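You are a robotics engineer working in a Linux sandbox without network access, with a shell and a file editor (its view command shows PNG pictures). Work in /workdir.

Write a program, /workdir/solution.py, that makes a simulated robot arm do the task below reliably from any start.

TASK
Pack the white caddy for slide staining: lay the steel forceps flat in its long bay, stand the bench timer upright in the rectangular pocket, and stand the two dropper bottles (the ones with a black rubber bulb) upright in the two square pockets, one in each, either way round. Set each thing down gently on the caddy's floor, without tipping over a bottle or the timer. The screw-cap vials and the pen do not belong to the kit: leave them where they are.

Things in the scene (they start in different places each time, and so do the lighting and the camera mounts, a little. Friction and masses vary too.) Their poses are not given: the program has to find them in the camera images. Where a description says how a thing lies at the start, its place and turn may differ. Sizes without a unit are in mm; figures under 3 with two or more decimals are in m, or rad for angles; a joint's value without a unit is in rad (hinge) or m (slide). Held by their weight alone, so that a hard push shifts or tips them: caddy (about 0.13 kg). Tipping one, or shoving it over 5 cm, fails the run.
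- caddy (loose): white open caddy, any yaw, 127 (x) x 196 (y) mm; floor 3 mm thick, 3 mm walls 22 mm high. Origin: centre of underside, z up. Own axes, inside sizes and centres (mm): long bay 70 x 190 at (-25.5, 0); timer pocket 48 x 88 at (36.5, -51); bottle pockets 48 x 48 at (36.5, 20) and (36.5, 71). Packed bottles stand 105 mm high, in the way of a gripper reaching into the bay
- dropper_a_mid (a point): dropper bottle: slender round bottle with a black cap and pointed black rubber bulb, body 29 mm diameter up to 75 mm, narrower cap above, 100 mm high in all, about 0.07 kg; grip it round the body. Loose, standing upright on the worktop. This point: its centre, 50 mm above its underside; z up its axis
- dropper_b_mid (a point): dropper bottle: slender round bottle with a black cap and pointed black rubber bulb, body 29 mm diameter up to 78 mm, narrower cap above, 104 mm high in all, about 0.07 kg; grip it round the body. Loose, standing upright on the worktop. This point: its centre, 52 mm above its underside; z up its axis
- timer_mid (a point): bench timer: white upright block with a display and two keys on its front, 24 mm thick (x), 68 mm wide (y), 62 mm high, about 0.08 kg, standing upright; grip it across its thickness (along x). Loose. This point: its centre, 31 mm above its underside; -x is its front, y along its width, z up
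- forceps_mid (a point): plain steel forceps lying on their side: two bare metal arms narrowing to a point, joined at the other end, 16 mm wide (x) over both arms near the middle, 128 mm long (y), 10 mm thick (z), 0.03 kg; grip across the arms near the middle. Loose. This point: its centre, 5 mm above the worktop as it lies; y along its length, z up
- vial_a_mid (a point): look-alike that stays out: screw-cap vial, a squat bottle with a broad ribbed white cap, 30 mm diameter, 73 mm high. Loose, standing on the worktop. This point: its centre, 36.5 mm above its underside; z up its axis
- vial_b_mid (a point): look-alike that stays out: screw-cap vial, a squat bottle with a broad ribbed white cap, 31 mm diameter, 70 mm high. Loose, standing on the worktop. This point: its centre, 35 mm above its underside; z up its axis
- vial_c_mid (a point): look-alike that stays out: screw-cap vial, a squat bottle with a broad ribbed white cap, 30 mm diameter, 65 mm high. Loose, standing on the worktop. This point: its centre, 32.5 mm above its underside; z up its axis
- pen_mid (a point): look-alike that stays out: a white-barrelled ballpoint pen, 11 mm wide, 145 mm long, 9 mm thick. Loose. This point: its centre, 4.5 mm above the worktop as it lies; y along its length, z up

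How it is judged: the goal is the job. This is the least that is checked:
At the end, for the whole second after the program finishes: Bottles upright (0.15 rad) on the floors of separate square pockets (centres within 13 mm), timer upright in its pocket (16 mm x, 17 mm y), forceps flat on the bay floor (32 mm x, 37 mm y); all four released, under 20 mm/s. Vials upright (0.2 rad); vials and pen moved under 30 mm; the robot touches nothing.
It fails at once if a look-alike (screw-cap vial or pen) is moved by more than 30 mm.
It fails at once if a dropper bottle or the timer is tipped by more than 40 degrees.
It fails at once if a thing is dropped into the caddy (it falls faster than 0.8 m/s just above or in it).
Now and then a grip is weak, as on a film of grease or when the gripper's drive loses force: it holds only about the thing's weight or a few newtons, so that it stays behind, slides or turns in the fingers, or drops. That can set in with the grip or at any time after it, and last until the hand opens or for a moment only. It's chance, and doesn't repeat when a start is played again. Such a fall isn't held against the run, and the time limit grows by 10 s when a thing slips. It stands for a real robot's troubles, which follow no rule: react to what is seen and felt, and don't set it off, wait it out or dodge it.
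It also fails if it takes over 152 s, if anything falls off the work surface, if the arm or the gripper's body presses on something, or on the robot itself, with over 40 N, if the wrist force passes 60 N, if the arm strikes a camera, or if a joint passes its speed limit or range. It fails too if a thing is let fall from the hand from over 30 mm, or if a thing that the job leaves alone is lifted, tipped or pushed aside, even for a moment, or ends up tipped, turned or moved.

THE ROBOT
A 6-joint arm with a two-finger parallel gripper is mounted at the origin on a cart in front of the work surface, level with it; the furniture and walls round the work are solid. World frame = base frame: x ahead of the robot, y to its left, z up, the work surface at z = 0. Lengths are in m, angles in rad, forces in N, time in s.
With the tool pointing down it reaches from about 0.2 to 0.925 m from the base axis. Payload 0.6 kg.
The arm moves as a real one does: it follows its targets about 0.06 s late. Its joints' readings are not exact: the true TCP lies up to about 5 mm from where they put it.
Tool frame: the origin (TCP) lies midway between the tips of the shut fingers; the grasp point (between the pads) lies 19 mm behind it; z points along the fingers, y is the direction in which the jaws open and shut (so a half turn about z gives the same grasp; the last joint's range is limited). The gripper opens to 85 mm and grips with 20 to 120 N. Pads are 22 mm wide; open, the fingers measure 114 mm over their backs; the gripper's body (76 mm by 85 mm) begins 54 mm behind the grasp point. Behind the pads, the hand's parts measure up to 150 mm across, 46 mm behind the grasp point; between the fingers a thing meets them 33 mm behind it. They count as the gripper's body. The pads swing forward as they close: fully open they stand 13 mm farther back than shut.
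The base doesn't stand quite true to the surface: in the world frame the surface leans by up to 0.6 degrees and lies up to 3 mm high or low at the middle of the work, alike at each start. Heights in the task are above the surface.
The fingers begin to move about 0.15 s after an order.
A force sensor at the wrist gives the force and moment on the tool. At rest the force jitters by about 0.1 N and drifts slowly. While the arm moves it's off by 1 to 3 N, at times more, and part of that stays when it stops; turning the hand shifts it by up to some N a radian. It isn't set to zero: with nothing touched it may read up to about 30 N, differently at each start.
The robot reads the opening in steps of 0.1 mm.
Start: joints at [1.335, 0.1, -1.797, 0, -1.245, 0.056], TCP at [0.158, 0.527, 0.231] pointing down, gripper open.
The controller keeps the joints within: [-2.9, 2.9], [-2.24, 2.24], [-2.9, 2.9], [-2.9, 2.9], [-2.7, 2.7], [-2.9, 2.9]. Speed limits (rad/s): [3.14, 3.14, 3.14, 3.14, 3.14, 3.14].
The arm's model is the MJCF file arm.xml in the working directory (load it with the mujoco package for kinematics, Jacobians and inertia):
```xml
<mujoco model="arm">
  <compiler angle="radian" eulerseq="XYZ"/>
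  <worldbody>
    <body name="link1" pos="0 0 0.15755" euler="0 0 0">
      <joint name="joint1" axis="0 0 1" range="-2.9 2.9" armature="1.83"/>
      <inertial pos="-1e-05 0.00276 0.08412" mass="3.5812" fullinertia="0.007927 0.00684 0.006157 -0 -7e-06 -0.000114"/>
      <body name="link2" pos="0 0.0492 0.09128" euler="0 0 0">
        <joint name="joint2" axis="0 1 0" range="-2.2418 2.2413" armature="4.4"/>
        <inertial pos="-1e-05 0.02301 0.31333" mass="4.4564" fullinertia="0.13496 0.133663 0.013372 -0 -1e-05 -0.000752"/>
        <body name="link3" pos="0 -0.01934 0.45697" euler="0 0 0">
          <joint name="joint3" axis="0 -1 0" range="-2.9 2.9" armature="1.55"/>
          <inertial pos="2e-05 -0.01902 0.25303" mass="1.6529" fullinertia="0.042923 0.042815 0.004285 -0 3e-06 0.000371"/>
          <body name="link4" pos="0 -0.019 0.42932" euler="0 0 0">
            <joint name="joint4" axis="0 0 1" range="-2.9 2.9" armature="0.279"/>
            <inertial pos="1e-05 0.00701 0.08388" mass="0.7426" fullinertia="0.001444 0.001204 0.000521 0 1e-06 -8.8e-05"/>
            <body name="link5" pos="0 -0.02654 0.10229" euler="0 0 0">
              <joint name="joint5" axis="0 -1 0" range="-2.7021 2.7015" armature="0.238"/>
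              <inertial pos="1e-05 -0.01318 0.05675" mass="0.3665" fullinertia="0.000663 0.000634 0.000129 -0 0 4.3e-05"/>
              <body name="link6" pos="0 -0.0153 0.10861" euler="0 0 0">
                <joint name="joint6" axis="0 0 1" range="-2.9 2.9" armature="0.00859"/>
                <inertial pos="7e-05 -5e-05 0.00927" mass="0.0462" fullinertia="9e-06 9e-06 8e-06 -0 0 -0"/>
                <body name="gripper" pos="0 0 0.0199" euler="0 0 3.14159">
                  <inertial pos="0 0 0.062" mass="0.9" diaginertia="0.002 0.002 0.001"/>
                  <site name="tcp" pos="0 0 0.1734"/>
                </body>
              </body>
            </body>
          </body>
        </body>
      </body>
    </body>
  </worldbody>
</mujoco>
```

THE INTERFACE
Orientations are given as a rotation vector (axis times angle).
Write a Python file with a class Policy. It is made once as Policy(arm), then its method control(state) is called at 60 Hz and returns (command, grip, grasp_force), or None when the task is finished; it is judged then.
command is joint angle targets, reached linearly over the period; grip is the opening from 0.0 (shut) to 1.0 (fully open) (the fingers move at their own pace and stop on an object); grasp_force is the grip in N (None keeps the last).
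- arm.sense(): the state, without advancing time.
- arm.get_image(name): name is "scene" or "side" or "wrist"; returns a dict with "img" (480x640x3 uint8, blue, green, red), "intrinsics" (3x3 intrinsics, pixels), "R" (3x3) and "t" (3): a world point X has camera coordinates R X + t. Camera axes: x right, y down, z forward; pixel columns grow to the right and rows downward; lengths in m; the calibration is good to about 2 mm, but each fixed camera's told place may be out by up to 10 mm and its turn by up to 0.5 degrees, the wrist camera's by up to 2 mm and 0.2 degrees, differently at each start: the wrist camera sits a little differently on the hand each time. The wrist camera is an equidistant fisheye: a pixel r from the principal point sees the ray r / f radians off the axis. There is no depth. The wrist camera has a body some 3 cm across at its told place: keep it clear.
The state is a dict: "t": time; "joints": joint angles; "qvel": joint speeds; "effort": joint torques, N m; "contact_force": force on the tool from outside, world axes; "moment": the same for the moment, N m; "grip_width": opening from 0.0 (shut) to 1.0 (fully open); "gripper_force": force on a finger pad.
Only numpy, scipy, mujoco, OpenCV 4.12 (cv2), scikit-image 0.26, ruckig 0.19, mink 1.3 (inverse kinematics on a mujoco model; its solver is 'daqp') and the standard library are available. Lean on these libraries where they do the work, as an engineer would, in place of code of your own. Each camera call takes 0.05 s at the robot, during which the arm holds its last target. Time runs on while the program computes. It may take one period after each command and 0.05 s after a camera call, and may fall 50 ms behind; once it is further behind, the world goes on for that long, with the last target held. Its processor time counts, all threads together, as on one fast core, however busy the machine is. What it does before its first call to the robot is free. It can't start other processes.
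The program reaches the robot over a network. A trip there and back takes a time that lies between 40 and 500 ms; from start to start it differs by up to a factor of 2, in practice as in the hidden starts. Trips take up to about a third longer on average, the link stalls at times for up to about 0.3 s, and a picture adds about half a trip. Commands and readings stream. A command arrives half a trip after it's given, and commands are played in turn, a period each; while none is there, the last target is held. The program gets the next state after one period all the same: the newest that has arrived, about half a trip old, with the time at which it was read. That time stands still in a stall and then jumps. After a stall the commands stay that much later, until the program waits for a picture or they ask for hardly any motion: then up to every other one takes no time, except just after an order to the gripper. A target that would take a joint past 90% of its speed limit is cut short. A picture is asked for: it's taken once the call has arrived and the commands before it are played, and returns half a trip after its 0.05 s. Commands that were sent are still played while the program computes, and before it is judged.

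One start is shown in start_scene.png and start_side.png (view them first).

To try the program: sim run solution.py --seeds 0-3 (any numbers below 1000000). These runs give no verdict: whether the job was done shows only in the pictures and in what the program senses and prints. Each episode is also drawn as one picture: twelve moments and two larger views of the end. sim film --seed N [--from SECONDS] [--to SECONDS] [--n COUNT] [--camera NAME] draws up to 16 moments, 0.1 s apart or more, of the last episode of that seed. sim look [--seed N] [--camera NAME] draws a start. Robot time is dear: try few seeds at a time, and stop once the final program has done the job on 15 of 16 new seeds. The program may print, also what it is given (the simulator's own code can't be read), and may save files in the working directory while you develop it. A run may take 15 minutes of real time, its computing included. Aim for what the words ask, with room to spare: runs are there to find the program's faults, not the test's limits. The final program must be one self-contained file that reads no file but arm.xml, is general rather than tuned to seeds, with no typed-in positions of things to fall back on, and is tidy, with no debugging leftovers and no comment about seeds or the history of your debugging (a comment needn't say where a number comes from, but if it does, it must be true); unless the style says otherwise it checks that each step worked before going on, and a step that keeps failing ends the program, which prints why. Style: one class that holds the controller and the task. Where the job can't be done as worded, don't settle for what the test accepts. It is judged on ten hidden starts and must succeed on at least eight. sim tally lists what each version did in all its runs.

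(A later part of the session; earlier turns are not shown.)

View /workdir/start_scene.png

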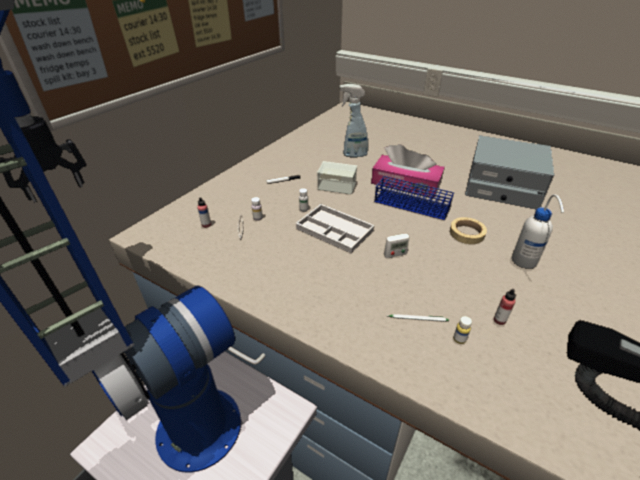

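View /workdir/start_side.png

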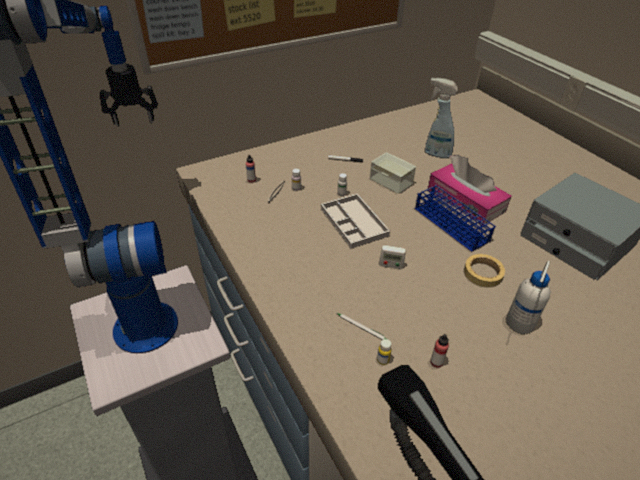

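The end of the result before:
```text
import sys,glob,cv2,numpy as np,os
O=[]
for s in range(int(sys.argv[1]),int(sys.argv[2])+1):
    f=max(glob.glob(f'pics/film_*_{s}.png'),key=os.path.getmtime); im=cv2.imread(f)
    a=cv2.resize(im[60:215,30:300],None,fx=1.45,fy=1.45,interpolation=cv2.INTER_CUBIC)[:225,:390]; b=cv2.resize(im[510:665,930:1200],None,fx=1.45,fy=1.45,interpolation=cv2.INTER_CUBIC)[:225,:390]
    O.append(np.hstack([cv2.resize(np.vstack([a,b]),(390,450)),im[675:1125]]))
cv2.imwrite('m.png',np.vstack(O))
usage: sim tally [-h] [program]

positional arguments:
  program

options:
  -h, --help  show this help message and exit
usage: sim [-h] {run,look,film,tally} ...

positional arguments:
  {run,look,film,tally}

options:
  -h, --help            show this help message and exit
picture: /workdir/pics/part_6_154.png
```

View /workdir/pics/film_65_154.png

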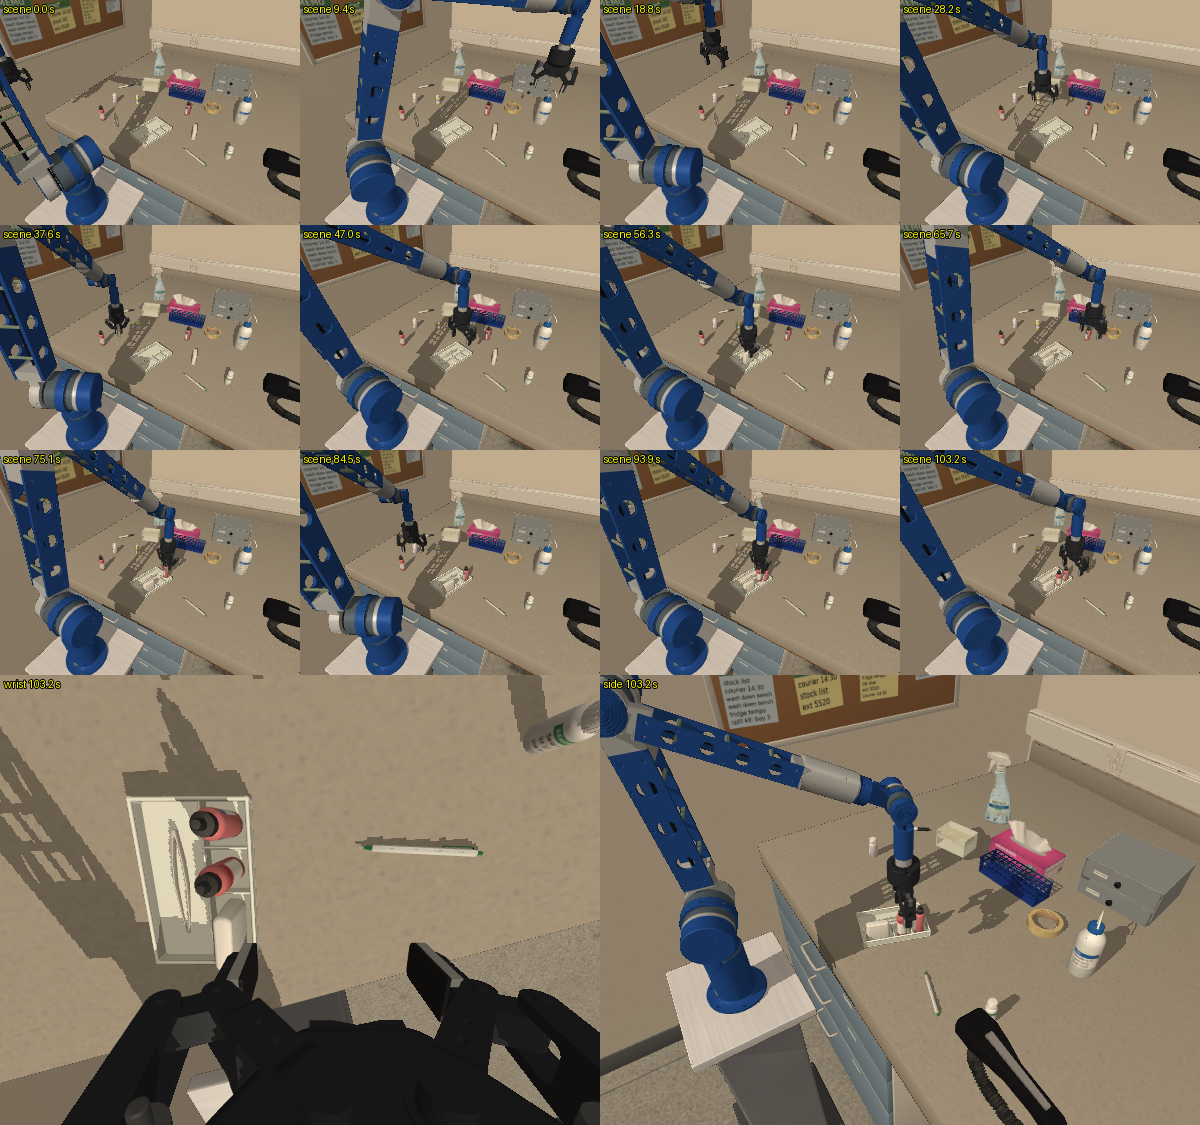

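```bash
cd /workdir && sim film --help; sim film --seed 154 --camera scene --n 2; python -c "
import cv2,glob
for f in sorted(glob.glob('pics/part_*_154.png')): print(f,cv2.imread(f).shape)"
```

```text
usage: sim film [-h] [--seed SEED] [--from START] [--to STOP] [--n N]
                [--camera CAMERA]

options:
  -h, --help       show this help message and exit
  --seed SEED
  --from START
  --to STOP
  --n N
  --camera CAMERA
picture: /workdir/pics/part_7_154.png
pics/part_6_154.png (900, 1200, 3)
pics/part_7_154.png (450, 1200, 3)
```

```bash
cd /workdir && cat > dev/shift.py <<'E'
import sys,subprocess,cv2,numpy as np
O=[]
for s in range(int(sys.argv[1]),int(sys.argv[2])+1):
    row=[]
    for cam,(y0,y1,x0,x1) in (('scene',(110,380,90,560)),('side',(130,400,150,560))):
        f=subprocess.run(['sim','film','--seed',str(s),'--camera',cam,'--n','2'],capture_output=True,text=True).stdout.split()[-1]
        im=cv2.imread(f); a,b=im[:,:600],im[:,600:]
        ga,gb=[cv2.cvtColor(x,cv2.COLOR_BGR2GRAY) for x in (a,b)]
        row.append(cv2.resize(cv2.merge([gb,gb,ga])[y0:y1,x0:x1],None,fx=1.9,fy=1.9,interpolation=cv2.INTER_CUBIC))
    r=np.hstack(row); cv2.putText(r,str(s),(5,30),0,1,(0,255,255),2); O.append(r)
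cv2.imwrite(sys.argv[3],np.vstack(O))
E
for i in 140 144 148 152; do python dev/shift.py $i $((i+3)) d$i.png; done
```

View /workdir/d152.png

View /workdir/d140.png

View /workdir/d144.png

View /workdir/d148.png

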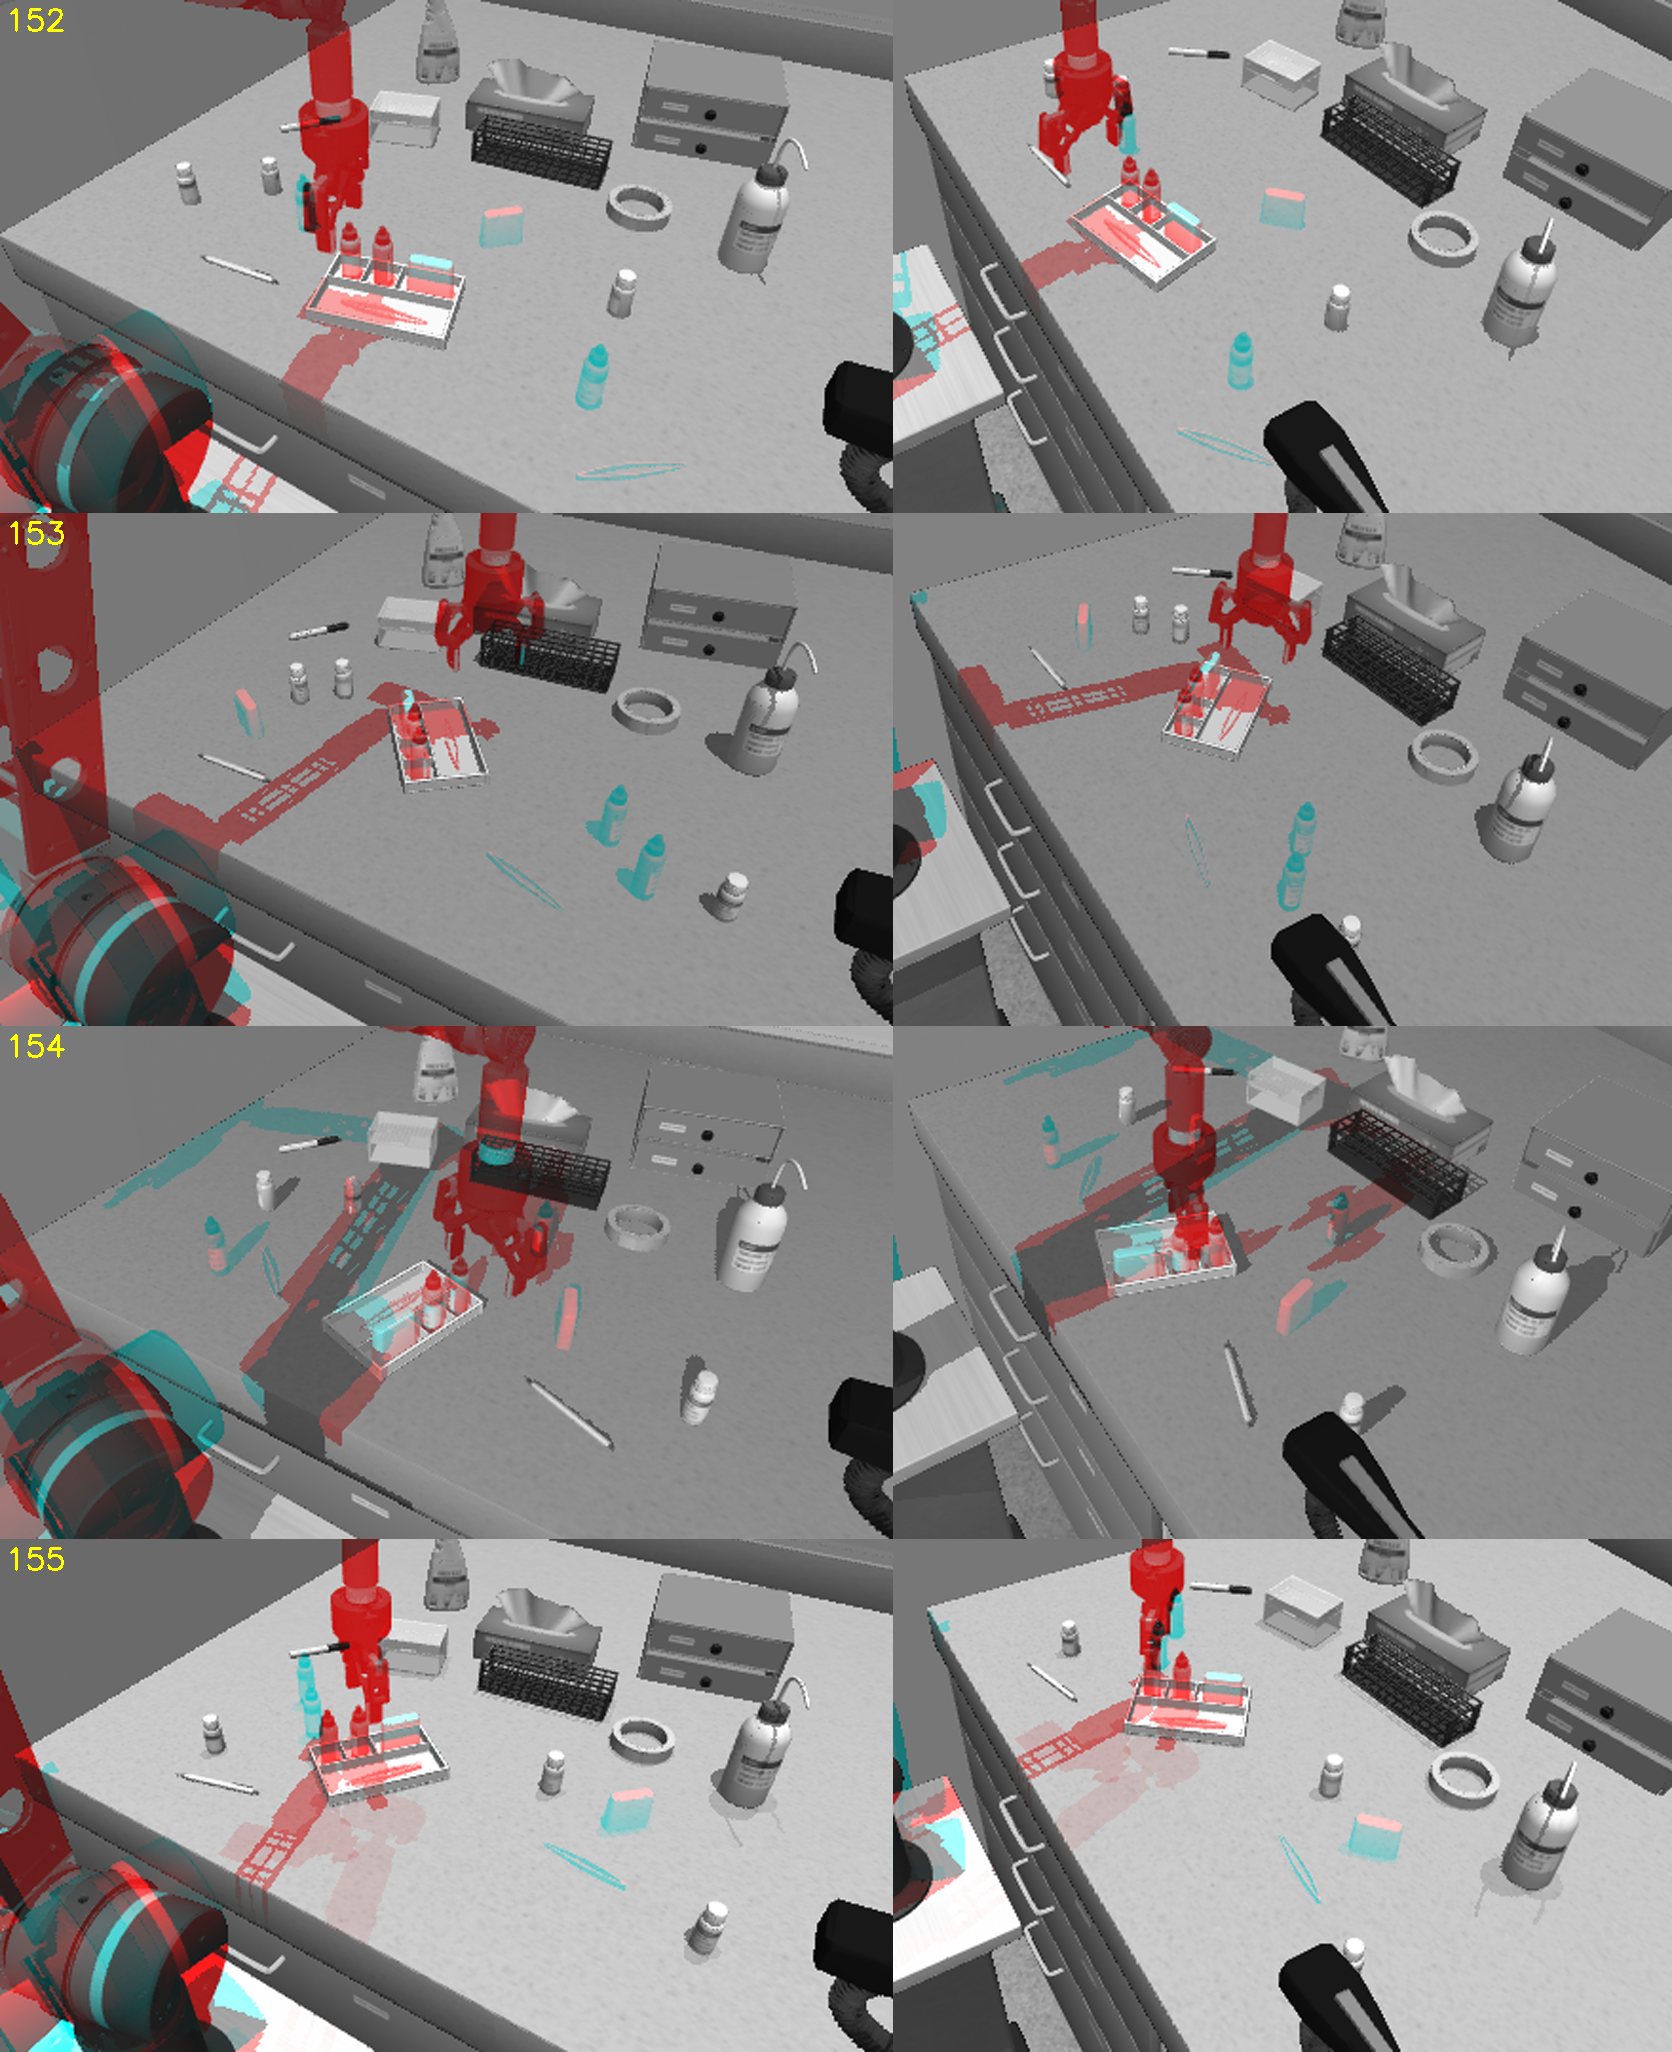

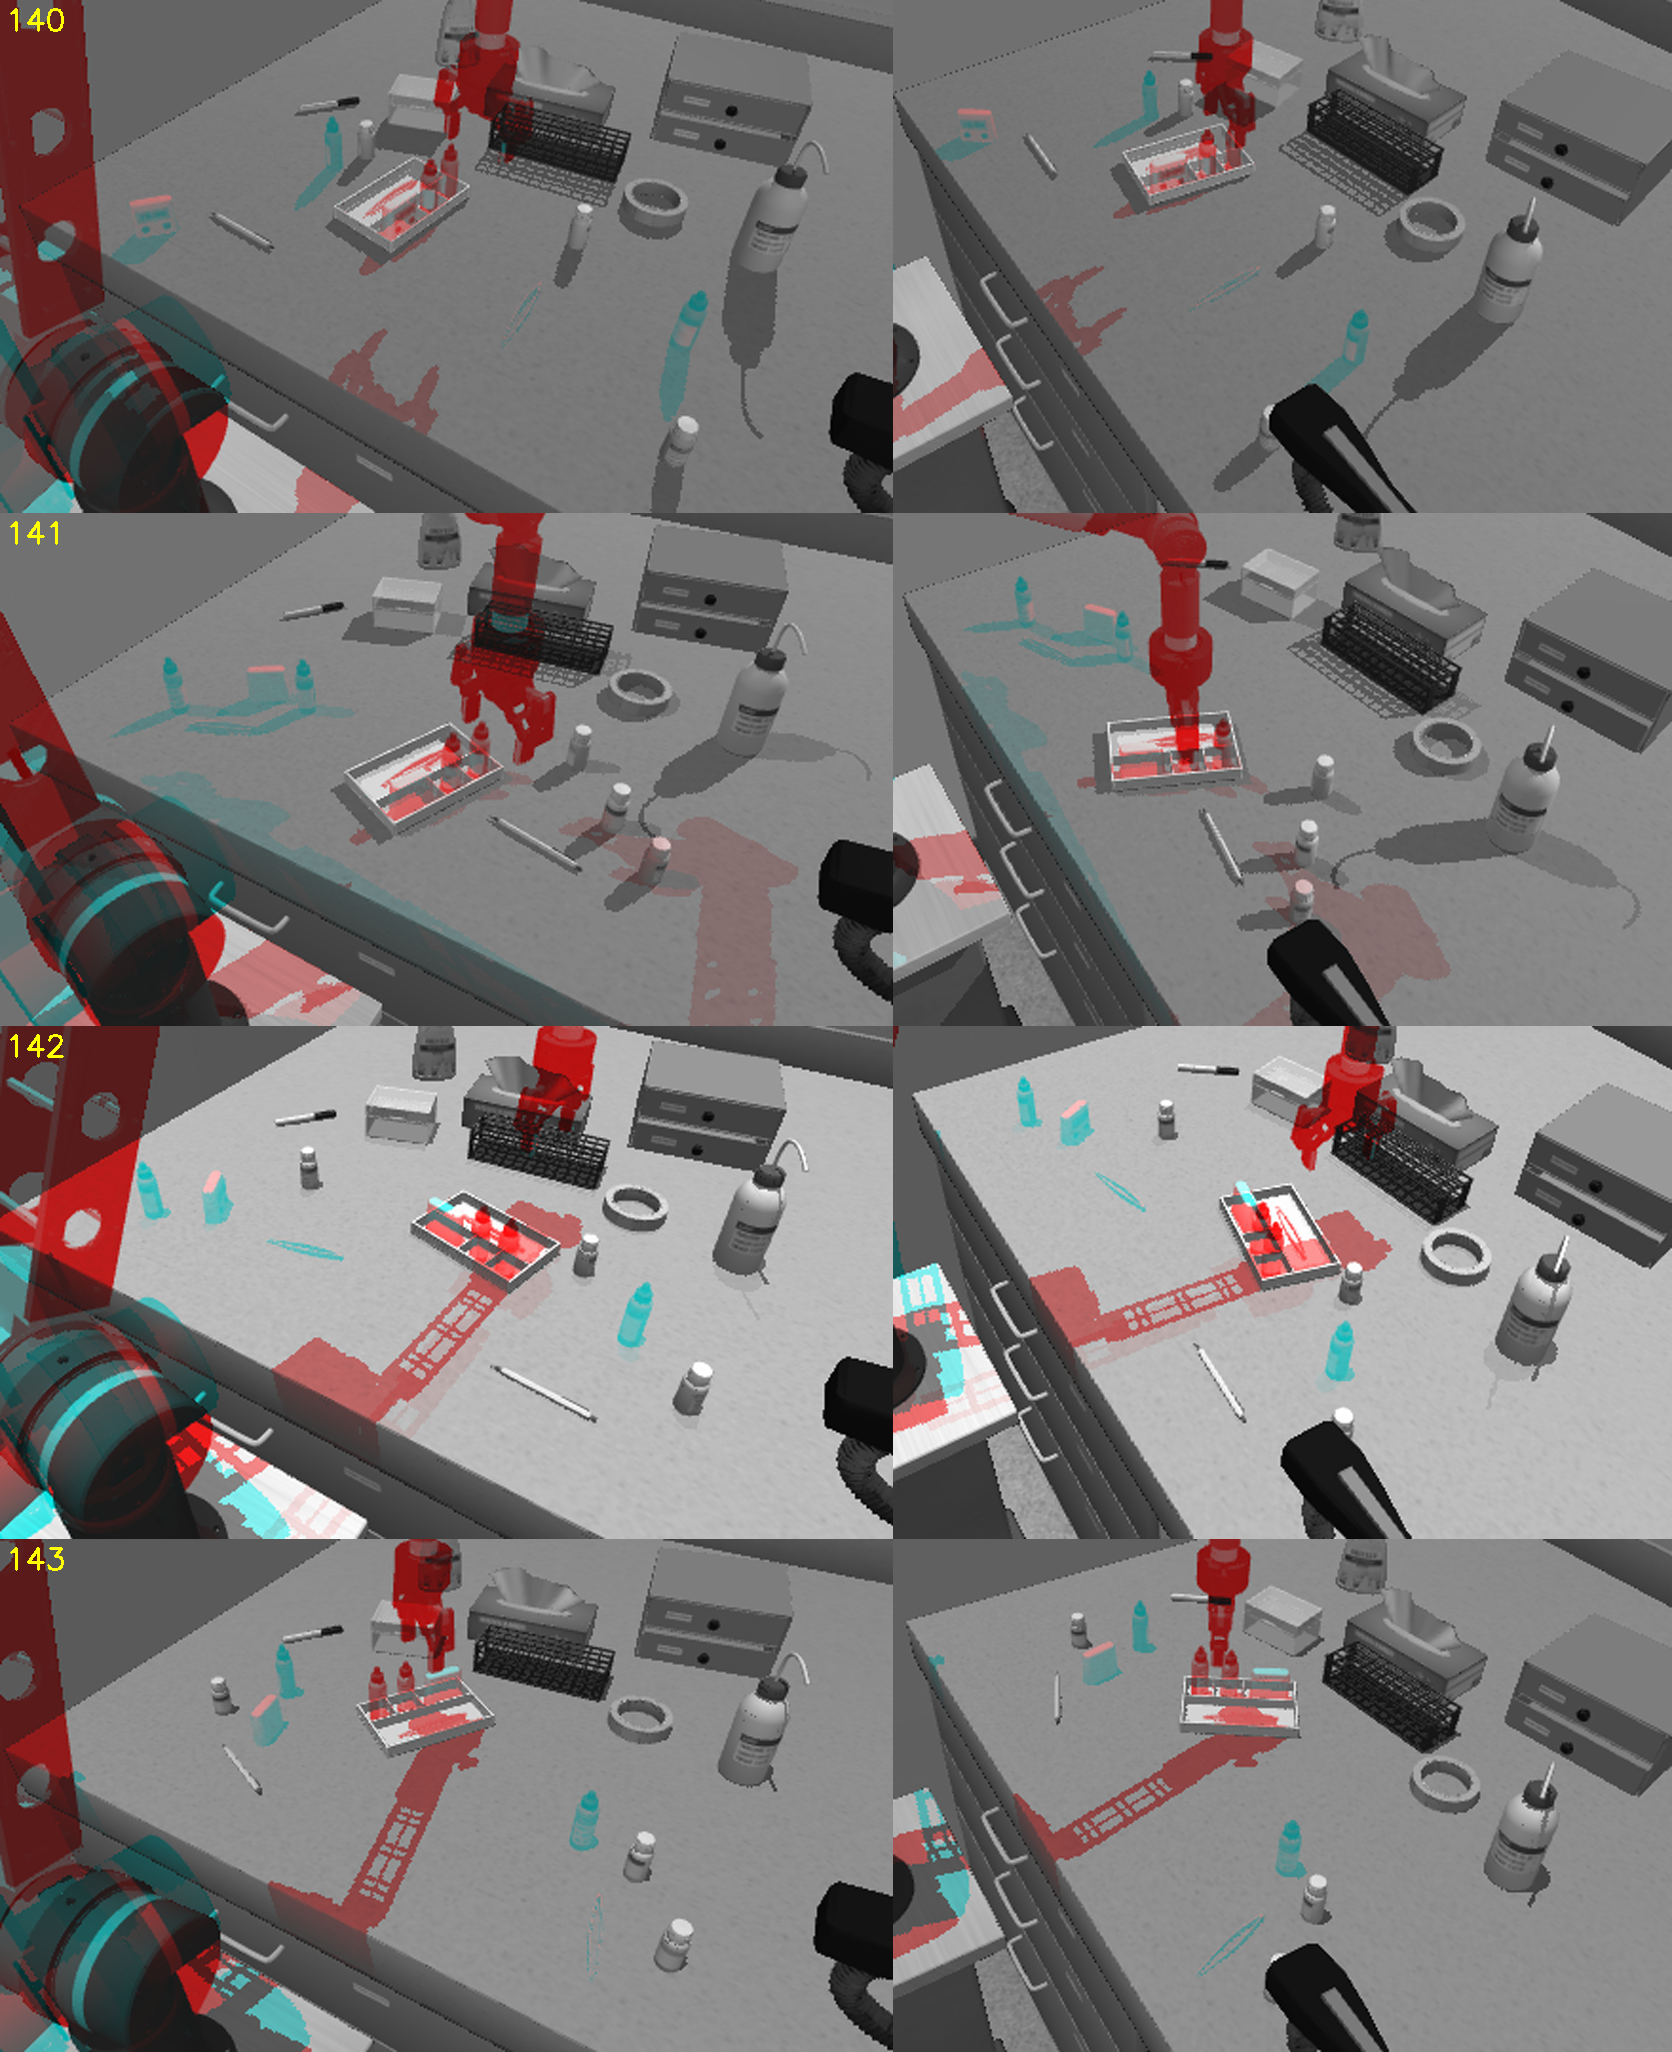

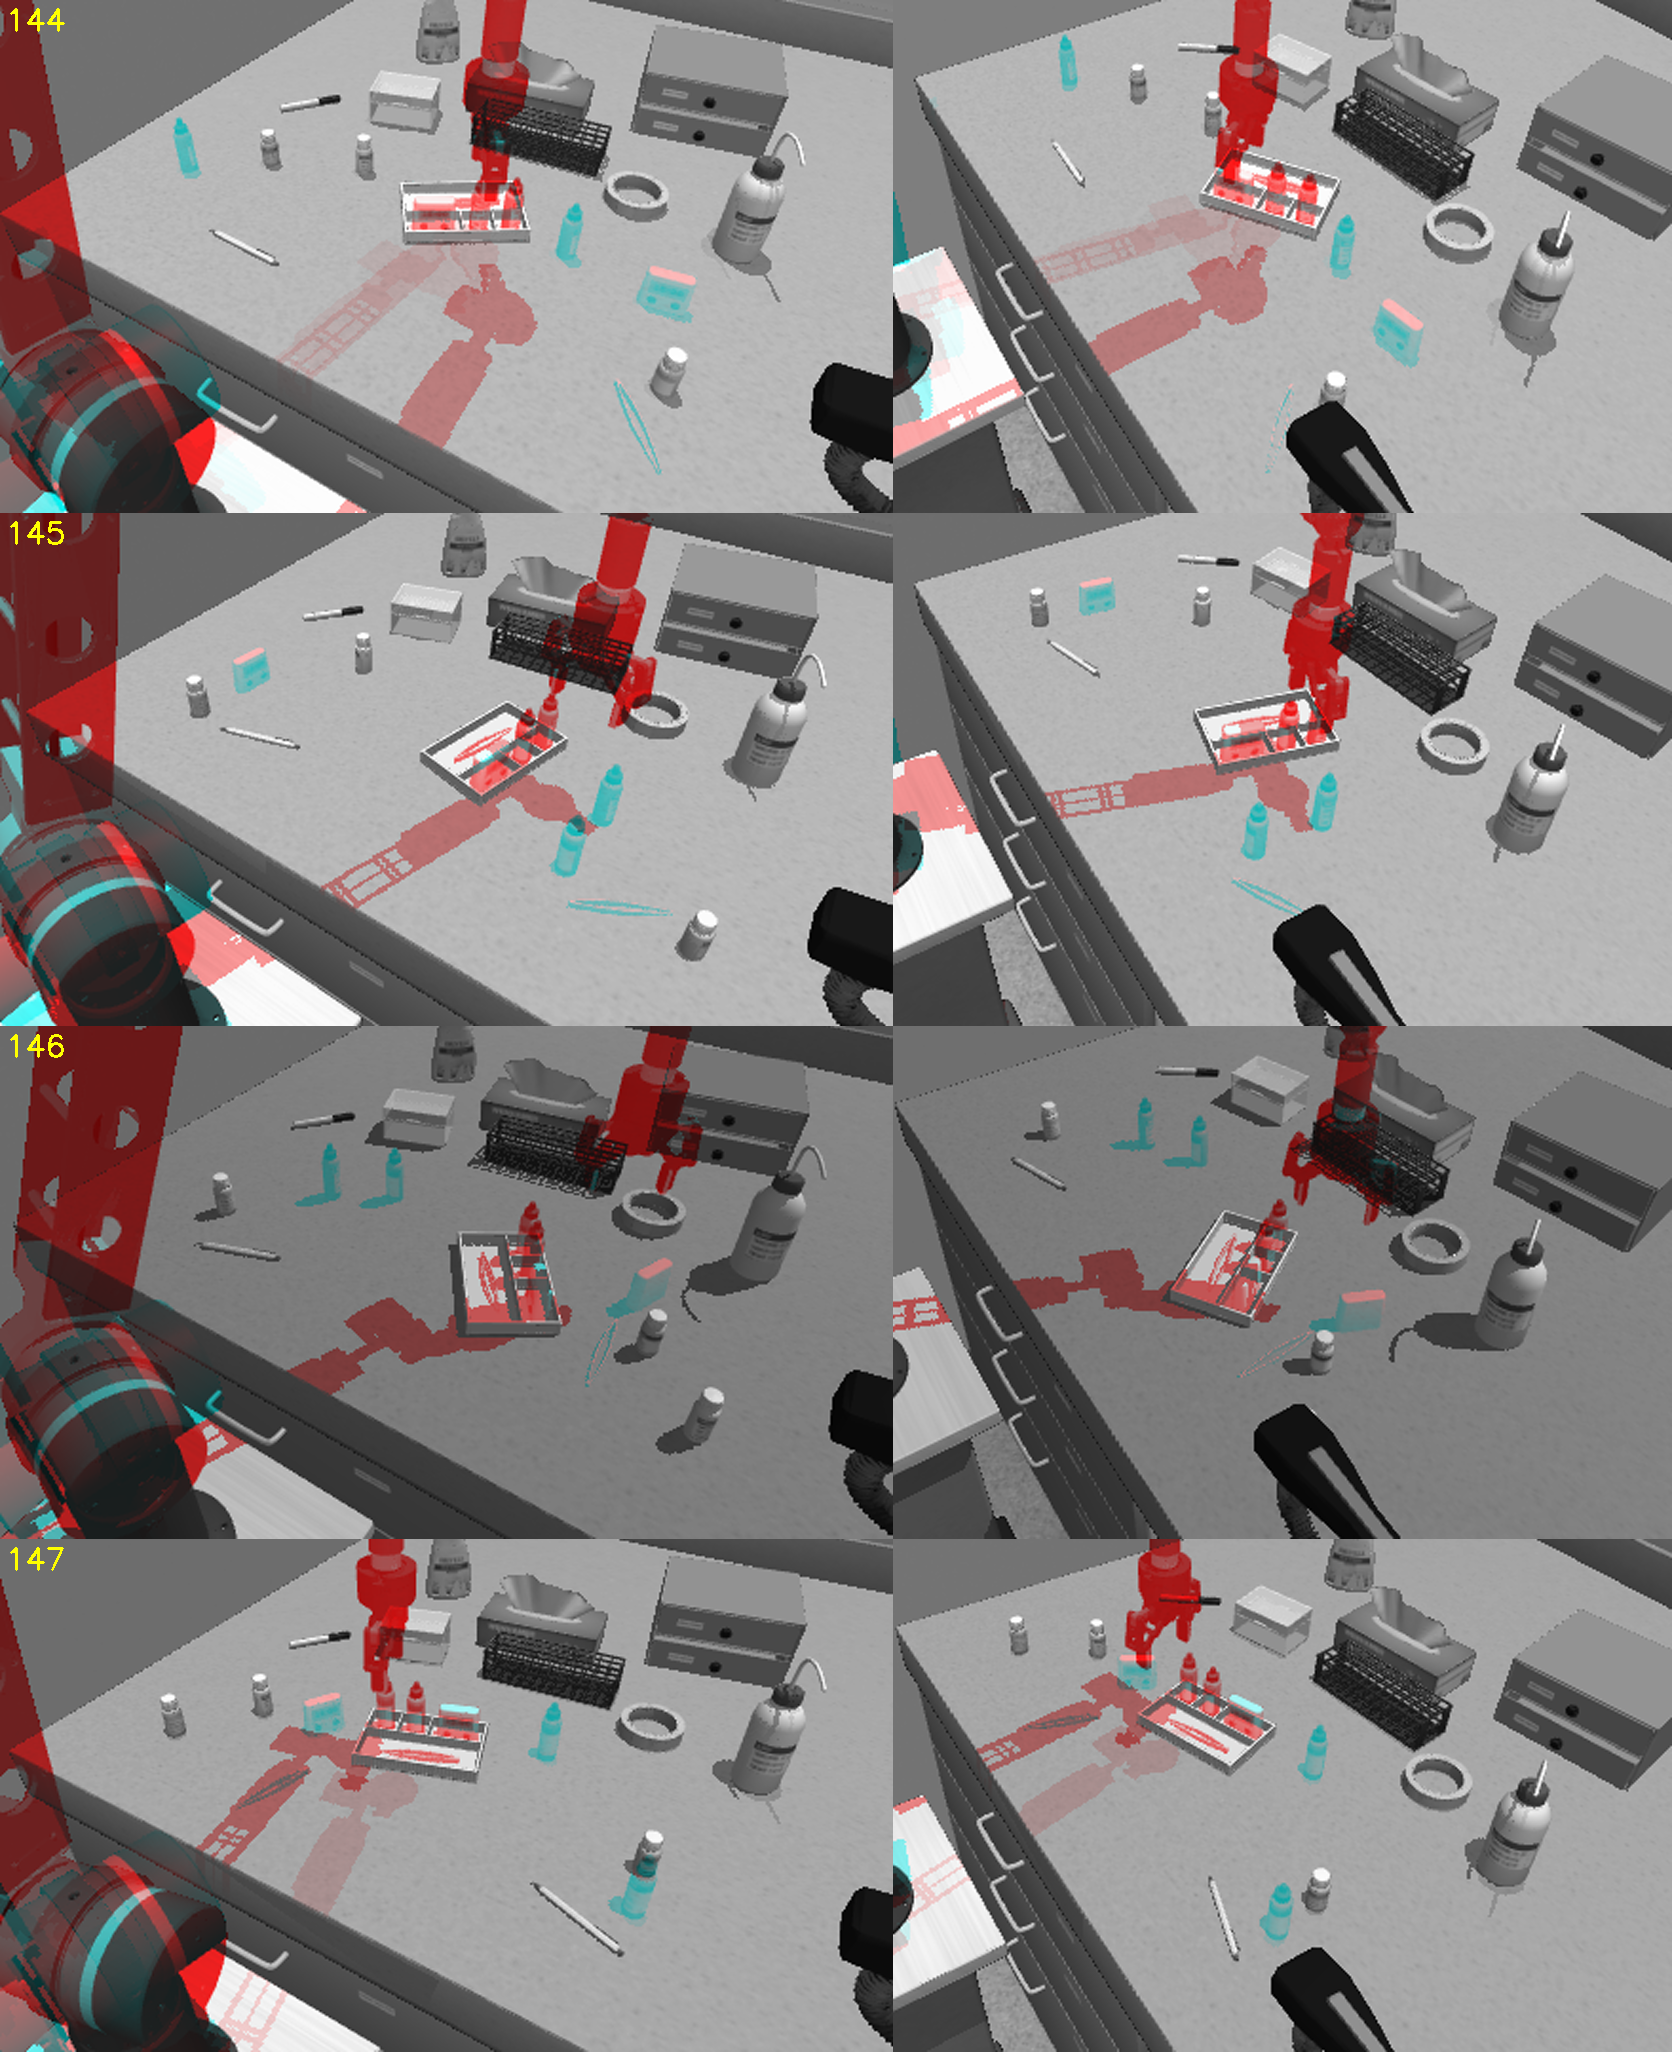

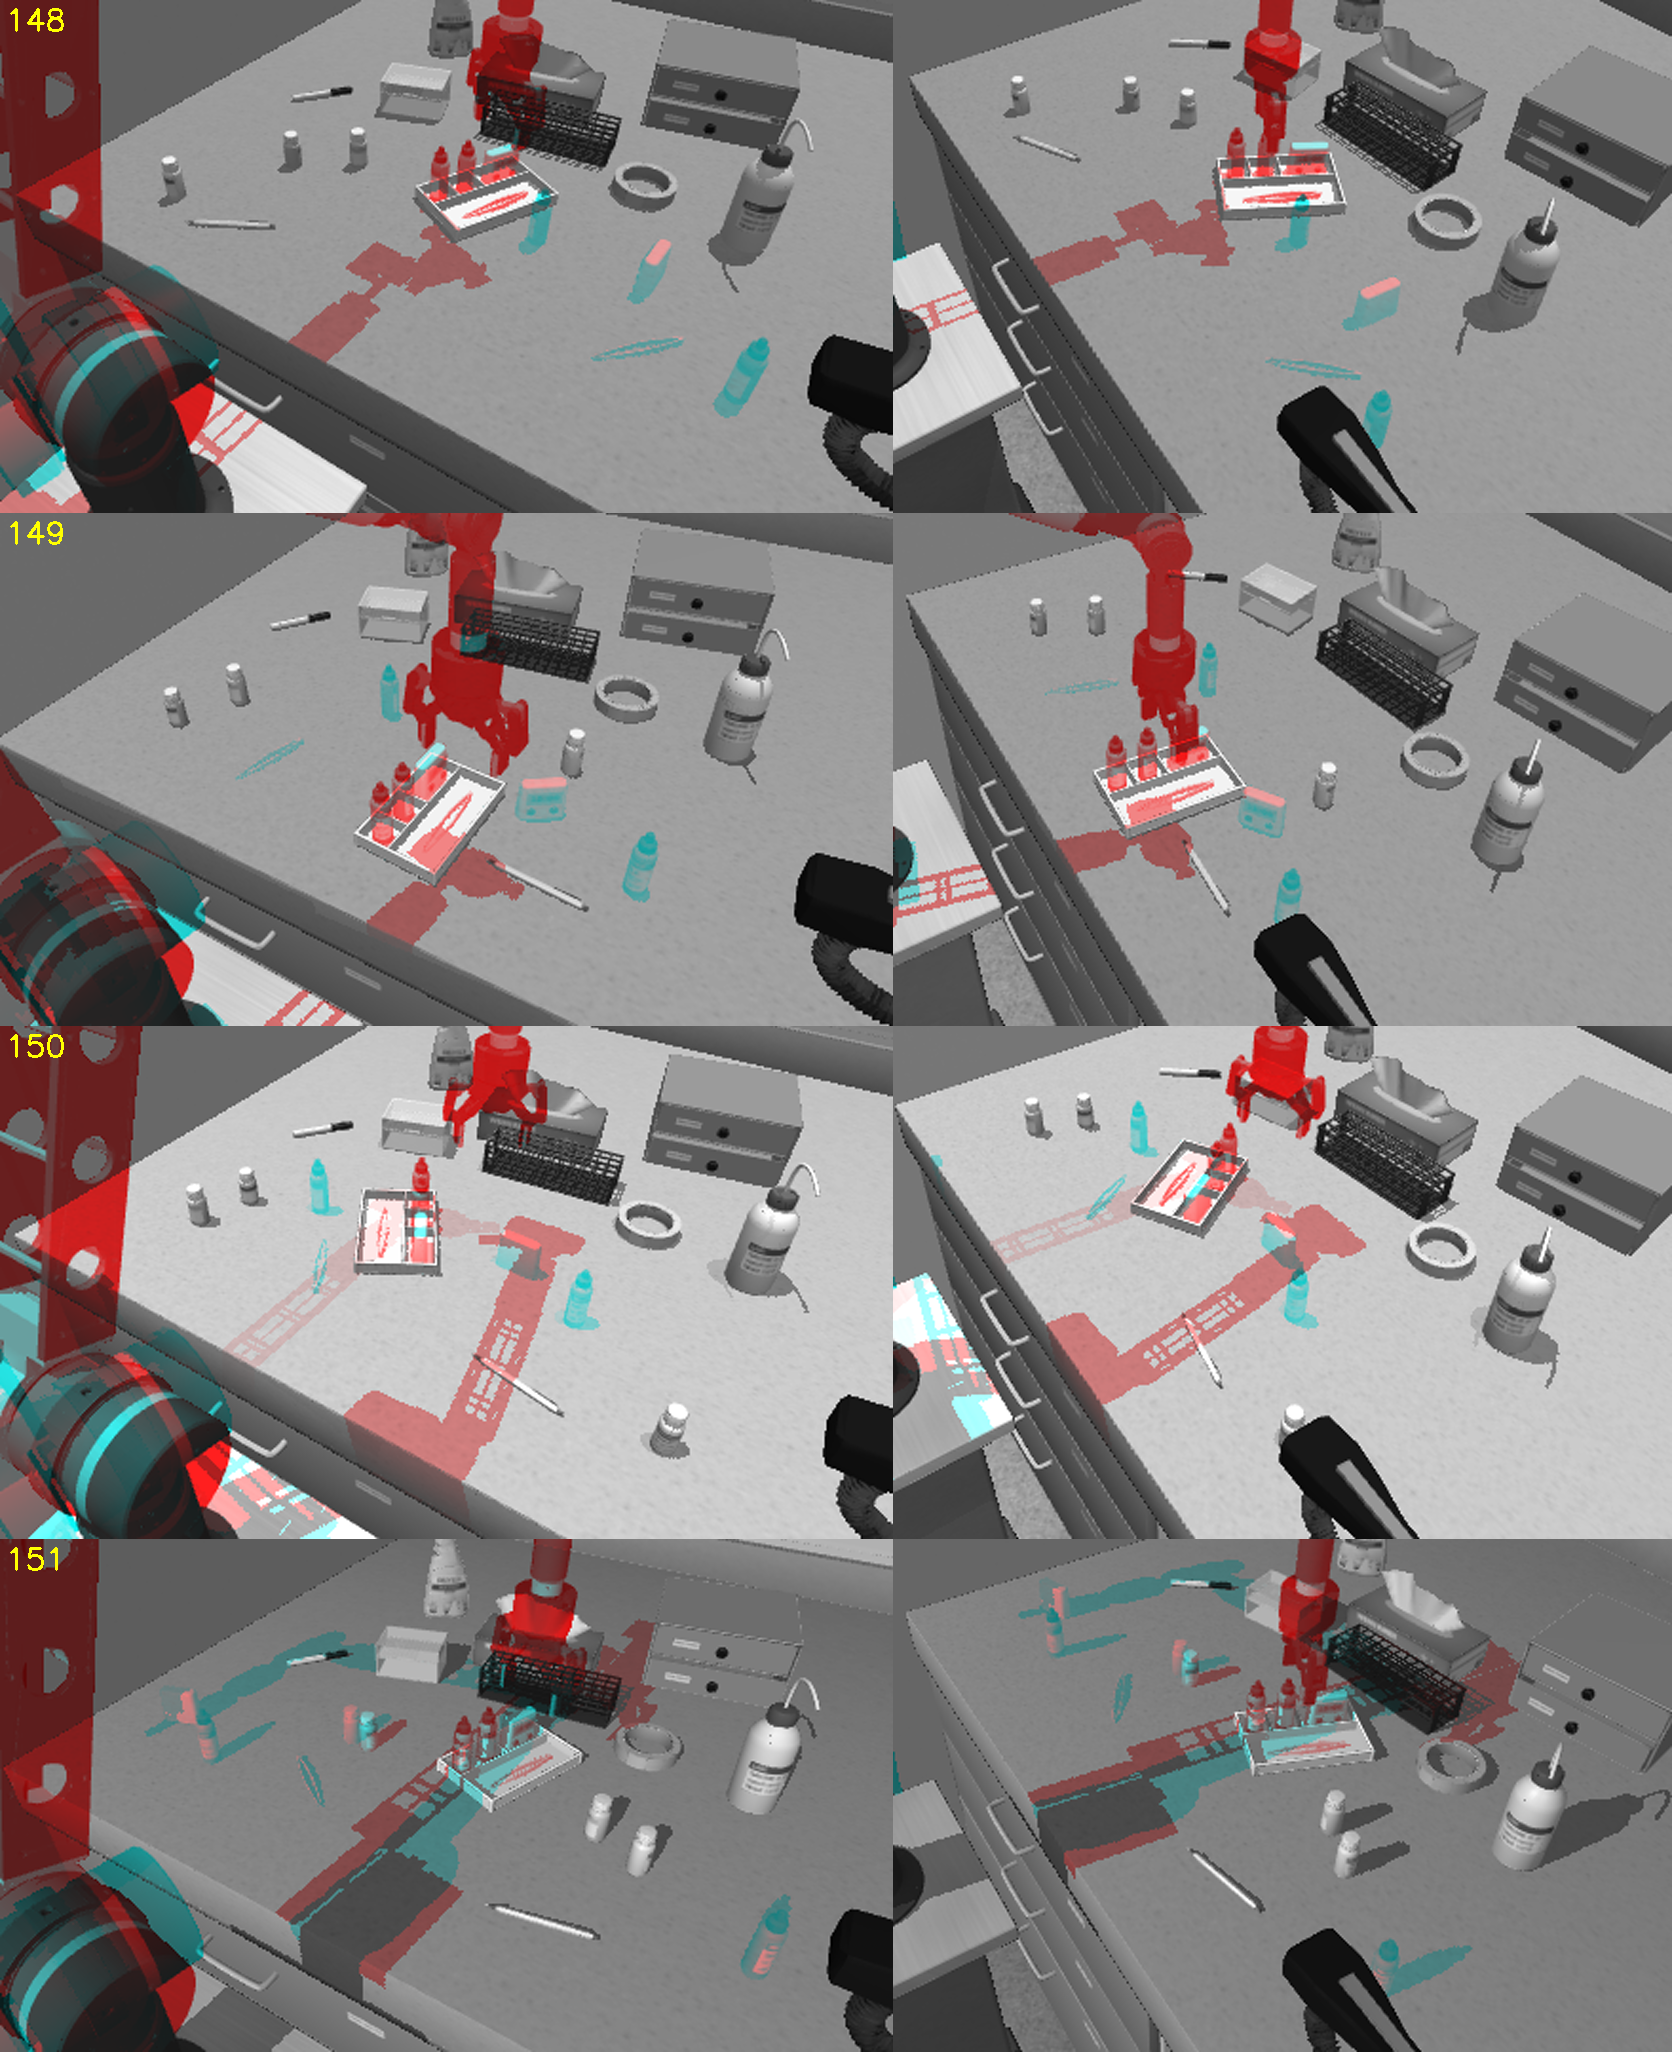

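```bash
cd /workdir && sim film --seed 151 --camera side --from 50 --to 95 --n 16; cat dev/dbg.py > dev/dbg2.py && cat >> dev/dbg2.py <<'E'
    def run(self):
        self.commanded.update(np.asarray(self.state["joints"], float))
        T = self.measured_tool()
        self.pose = np.r_[T[:3, 3], heading(T), 0]
        yield from self.survey()
E
cp $(ls -t pics/part_*_151.png | head -1) f151.png; sim run dev/dbg2.py --seeds 143,151,154
```

View /workdir/f151.png

```text
picture: /workdir/pics/part_40_151.png
seed 143: ran (26.57 s, 7.87 s of it while the program computed)
  peaks (forces smoothed over 0.04 s; joint_speed as a share of its limit): {'wrist_N': 3.82, 'joint_speed': 0.31}
  printed:
      20.4 s  survey caddy[670.4  63.3  -1.5] vial[ 400.6 -410.5    3.4] vial[520.6 383.1  -7.7] pen[416. 252.   0.] forceps[ 391.3 -326.1    4.7] timer[508.6 273.1  -9.7] dropper[616.2 314.4  -3.2] dropper[ 530.7 -259.9   -2.6]
       scores [('cadd', 0.74), ('cadd', 0.54), ('cadd', 0.74), ('cadd', 0.54), ('cadd', 0.54), ('cadd', 0.75), ('time', 0.76), ('time', 0.32), ('time', 0.36), ('time', 0.34), ('vial', 0.84), ('vial', 0.85), ('vial', 0.54), ('vial', 0.38), ('vial', 0.16), ('forc', 0.4), ('forc', 0.13), ('forc', 0.09), ('forc', 0.05), ('drop', 0.86), ('drop', 0.82), ('drop', 0.12), ('drop', 0.11), ('cadd', 0.75), ('cadd', 0.59), ('cadd', 0.73), ('cadd', 0.6), ('cadd', 0.6), ('cadd', 0.72), ('time', 0.81), ('time', 0.31), ('time', 0.27), ('time', 0.3), ('vial', 0.83), ('vial', 0.55), ('vial', 0.8), ('vial', 0.35), ('vial', 0.13), ('forc', 0.44), ('forc', 0.12), ('forc', 0.04), ('forc', 0.09), ('drop', 0.9), ('drop', 0.83), ('drop', 0.12), ('drop', 0.13)]
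    saved 20
seed 151: ran (26.57 s, 7.18 s of it while the program computed)
  peaks (forces smoothed over 0.04 s; joint_speed as a share of its limit): {'wrist_N': 3.08, 'joint_speed': 0.32}
  printed:
      20.9 s  survey caddy[685.5 -78.9   0.4] vial[ 570.5 -318.3    6.6] vial[ 604.9 -248.6    3.3] pen[ 416. -248.    0.] forceps[484.6 174.3  -5.2] timer[512.2 473.8  -5.4] dropper[ 483.5 -479.7    6.7] dropper[452.5 349.5  -3.6]
       scores [('cadd', 0.59), ('cadd', 0.49), ('cadd', 0.53), ('cadd', 0.5), ('cadd', 0.5), ('cadd', 0.53), ('time', 0.76), ('time', 0.32), ('time', 0.45), ('time', 0.27), ('vial', 0.74), ('vial', 0.77), ('vial', 0.42), ('vial', 0.25), ('vial', 0.21), ('forc', 0.64), ('forc', 0.15), ('forc', 0.13), ('forc', 0.12), ('drop', 0.84), ('drop', 0.78), ('drop', 0.13), ('drop', 0.1), ('cadd', 0.68), ('cadd', 0.55), ('cadd', 0.68), ('cadd', 0.55), ('cadd', 0.55), ('cadd', 0.67), ('time', 0.74), ('time', 0.35), ('time', 0.47), ('time', 0.31), ('vial', 0.75), ('vial', 0.78), ('vial', 0.42), ('vial', 0.25), ('vial', 0.21), ('forc', 0.75), ('forc', 0.26), ('forc', 0.1), ('forc', 0.09), ('drop', 0.86), ('drop', 0.8), ('drop', 0.14), ('drop', 0.1)]
    saved 19
seed 154: ran (29.03 s, 10.41 s of it while the program computed)
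  peaks (forces smoothed over 0.04 s; joint_speed as a share of its limit): {'wrist_N': 3.47, 'joint_speed': 0.32}
  printed:
      20.7 s  survey caddy[458.6 -18.8  -0.5] vial[ 489.3 -414.5    5.9] vial[591.7 334.   -1.5] pen[ 412. -282.    0.] forceps[441.4 213.8  -6.4] timer[ 550.1 -228.6   -0.3] dropper[ 708.7 -132.1   -1.4] dropper[414.4 288.6  -1.1]
       scores [('cadd', 0.56), ('cadd', 0.77), ('cadd', 0.77), ('cadd', 0.56), ('cadd', 0.56), ('cadd', 0.77), ('time', 0.77), ('time', 0.32), ('time', 0.41), ('time', 0.3), ('vial', 0.75), ('vial', 0.86), ('vial', 0.32), ('vial', 0.33), ('vial', 0.18), ('forc', 0.52), ('forc', 0.29), ('forc', 0.17), ('forc', 0.04), ('drop', 0.84), ('drop', 0.85), ('drop', 0.12), ('drop', 0.09), ('cadd', 0.6), ('cadd', 0.81), ('cadd', 0.81), ('cadd', 0.6), ('cadd', 0.6), ('cadd', 0.81), ('time', 0.8), ('time', 0.34), ('time', 0.4), ('time', 0.28), ('vial', 0.77), ('vial', 0.87), ('vial', 0.3), ('vial', 0.33), ('vial', 0.17), ('forc', 0.57), ('forc', 0.3), ('forc', 0.03), ('forc', 0.1), ('drop', 0.85), ('drop', 0.86), ('drop', 0.13), ('drop', 0.09)]
    saved 18
seed 143 drawn, picture: /workdir/pics/film_68_143.png
seed 151 drawn, picture: /workdir/pics/film_68_151.png
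seed 154 drawn, picture: /workdir/pics/film_68_154.png
3 run
```

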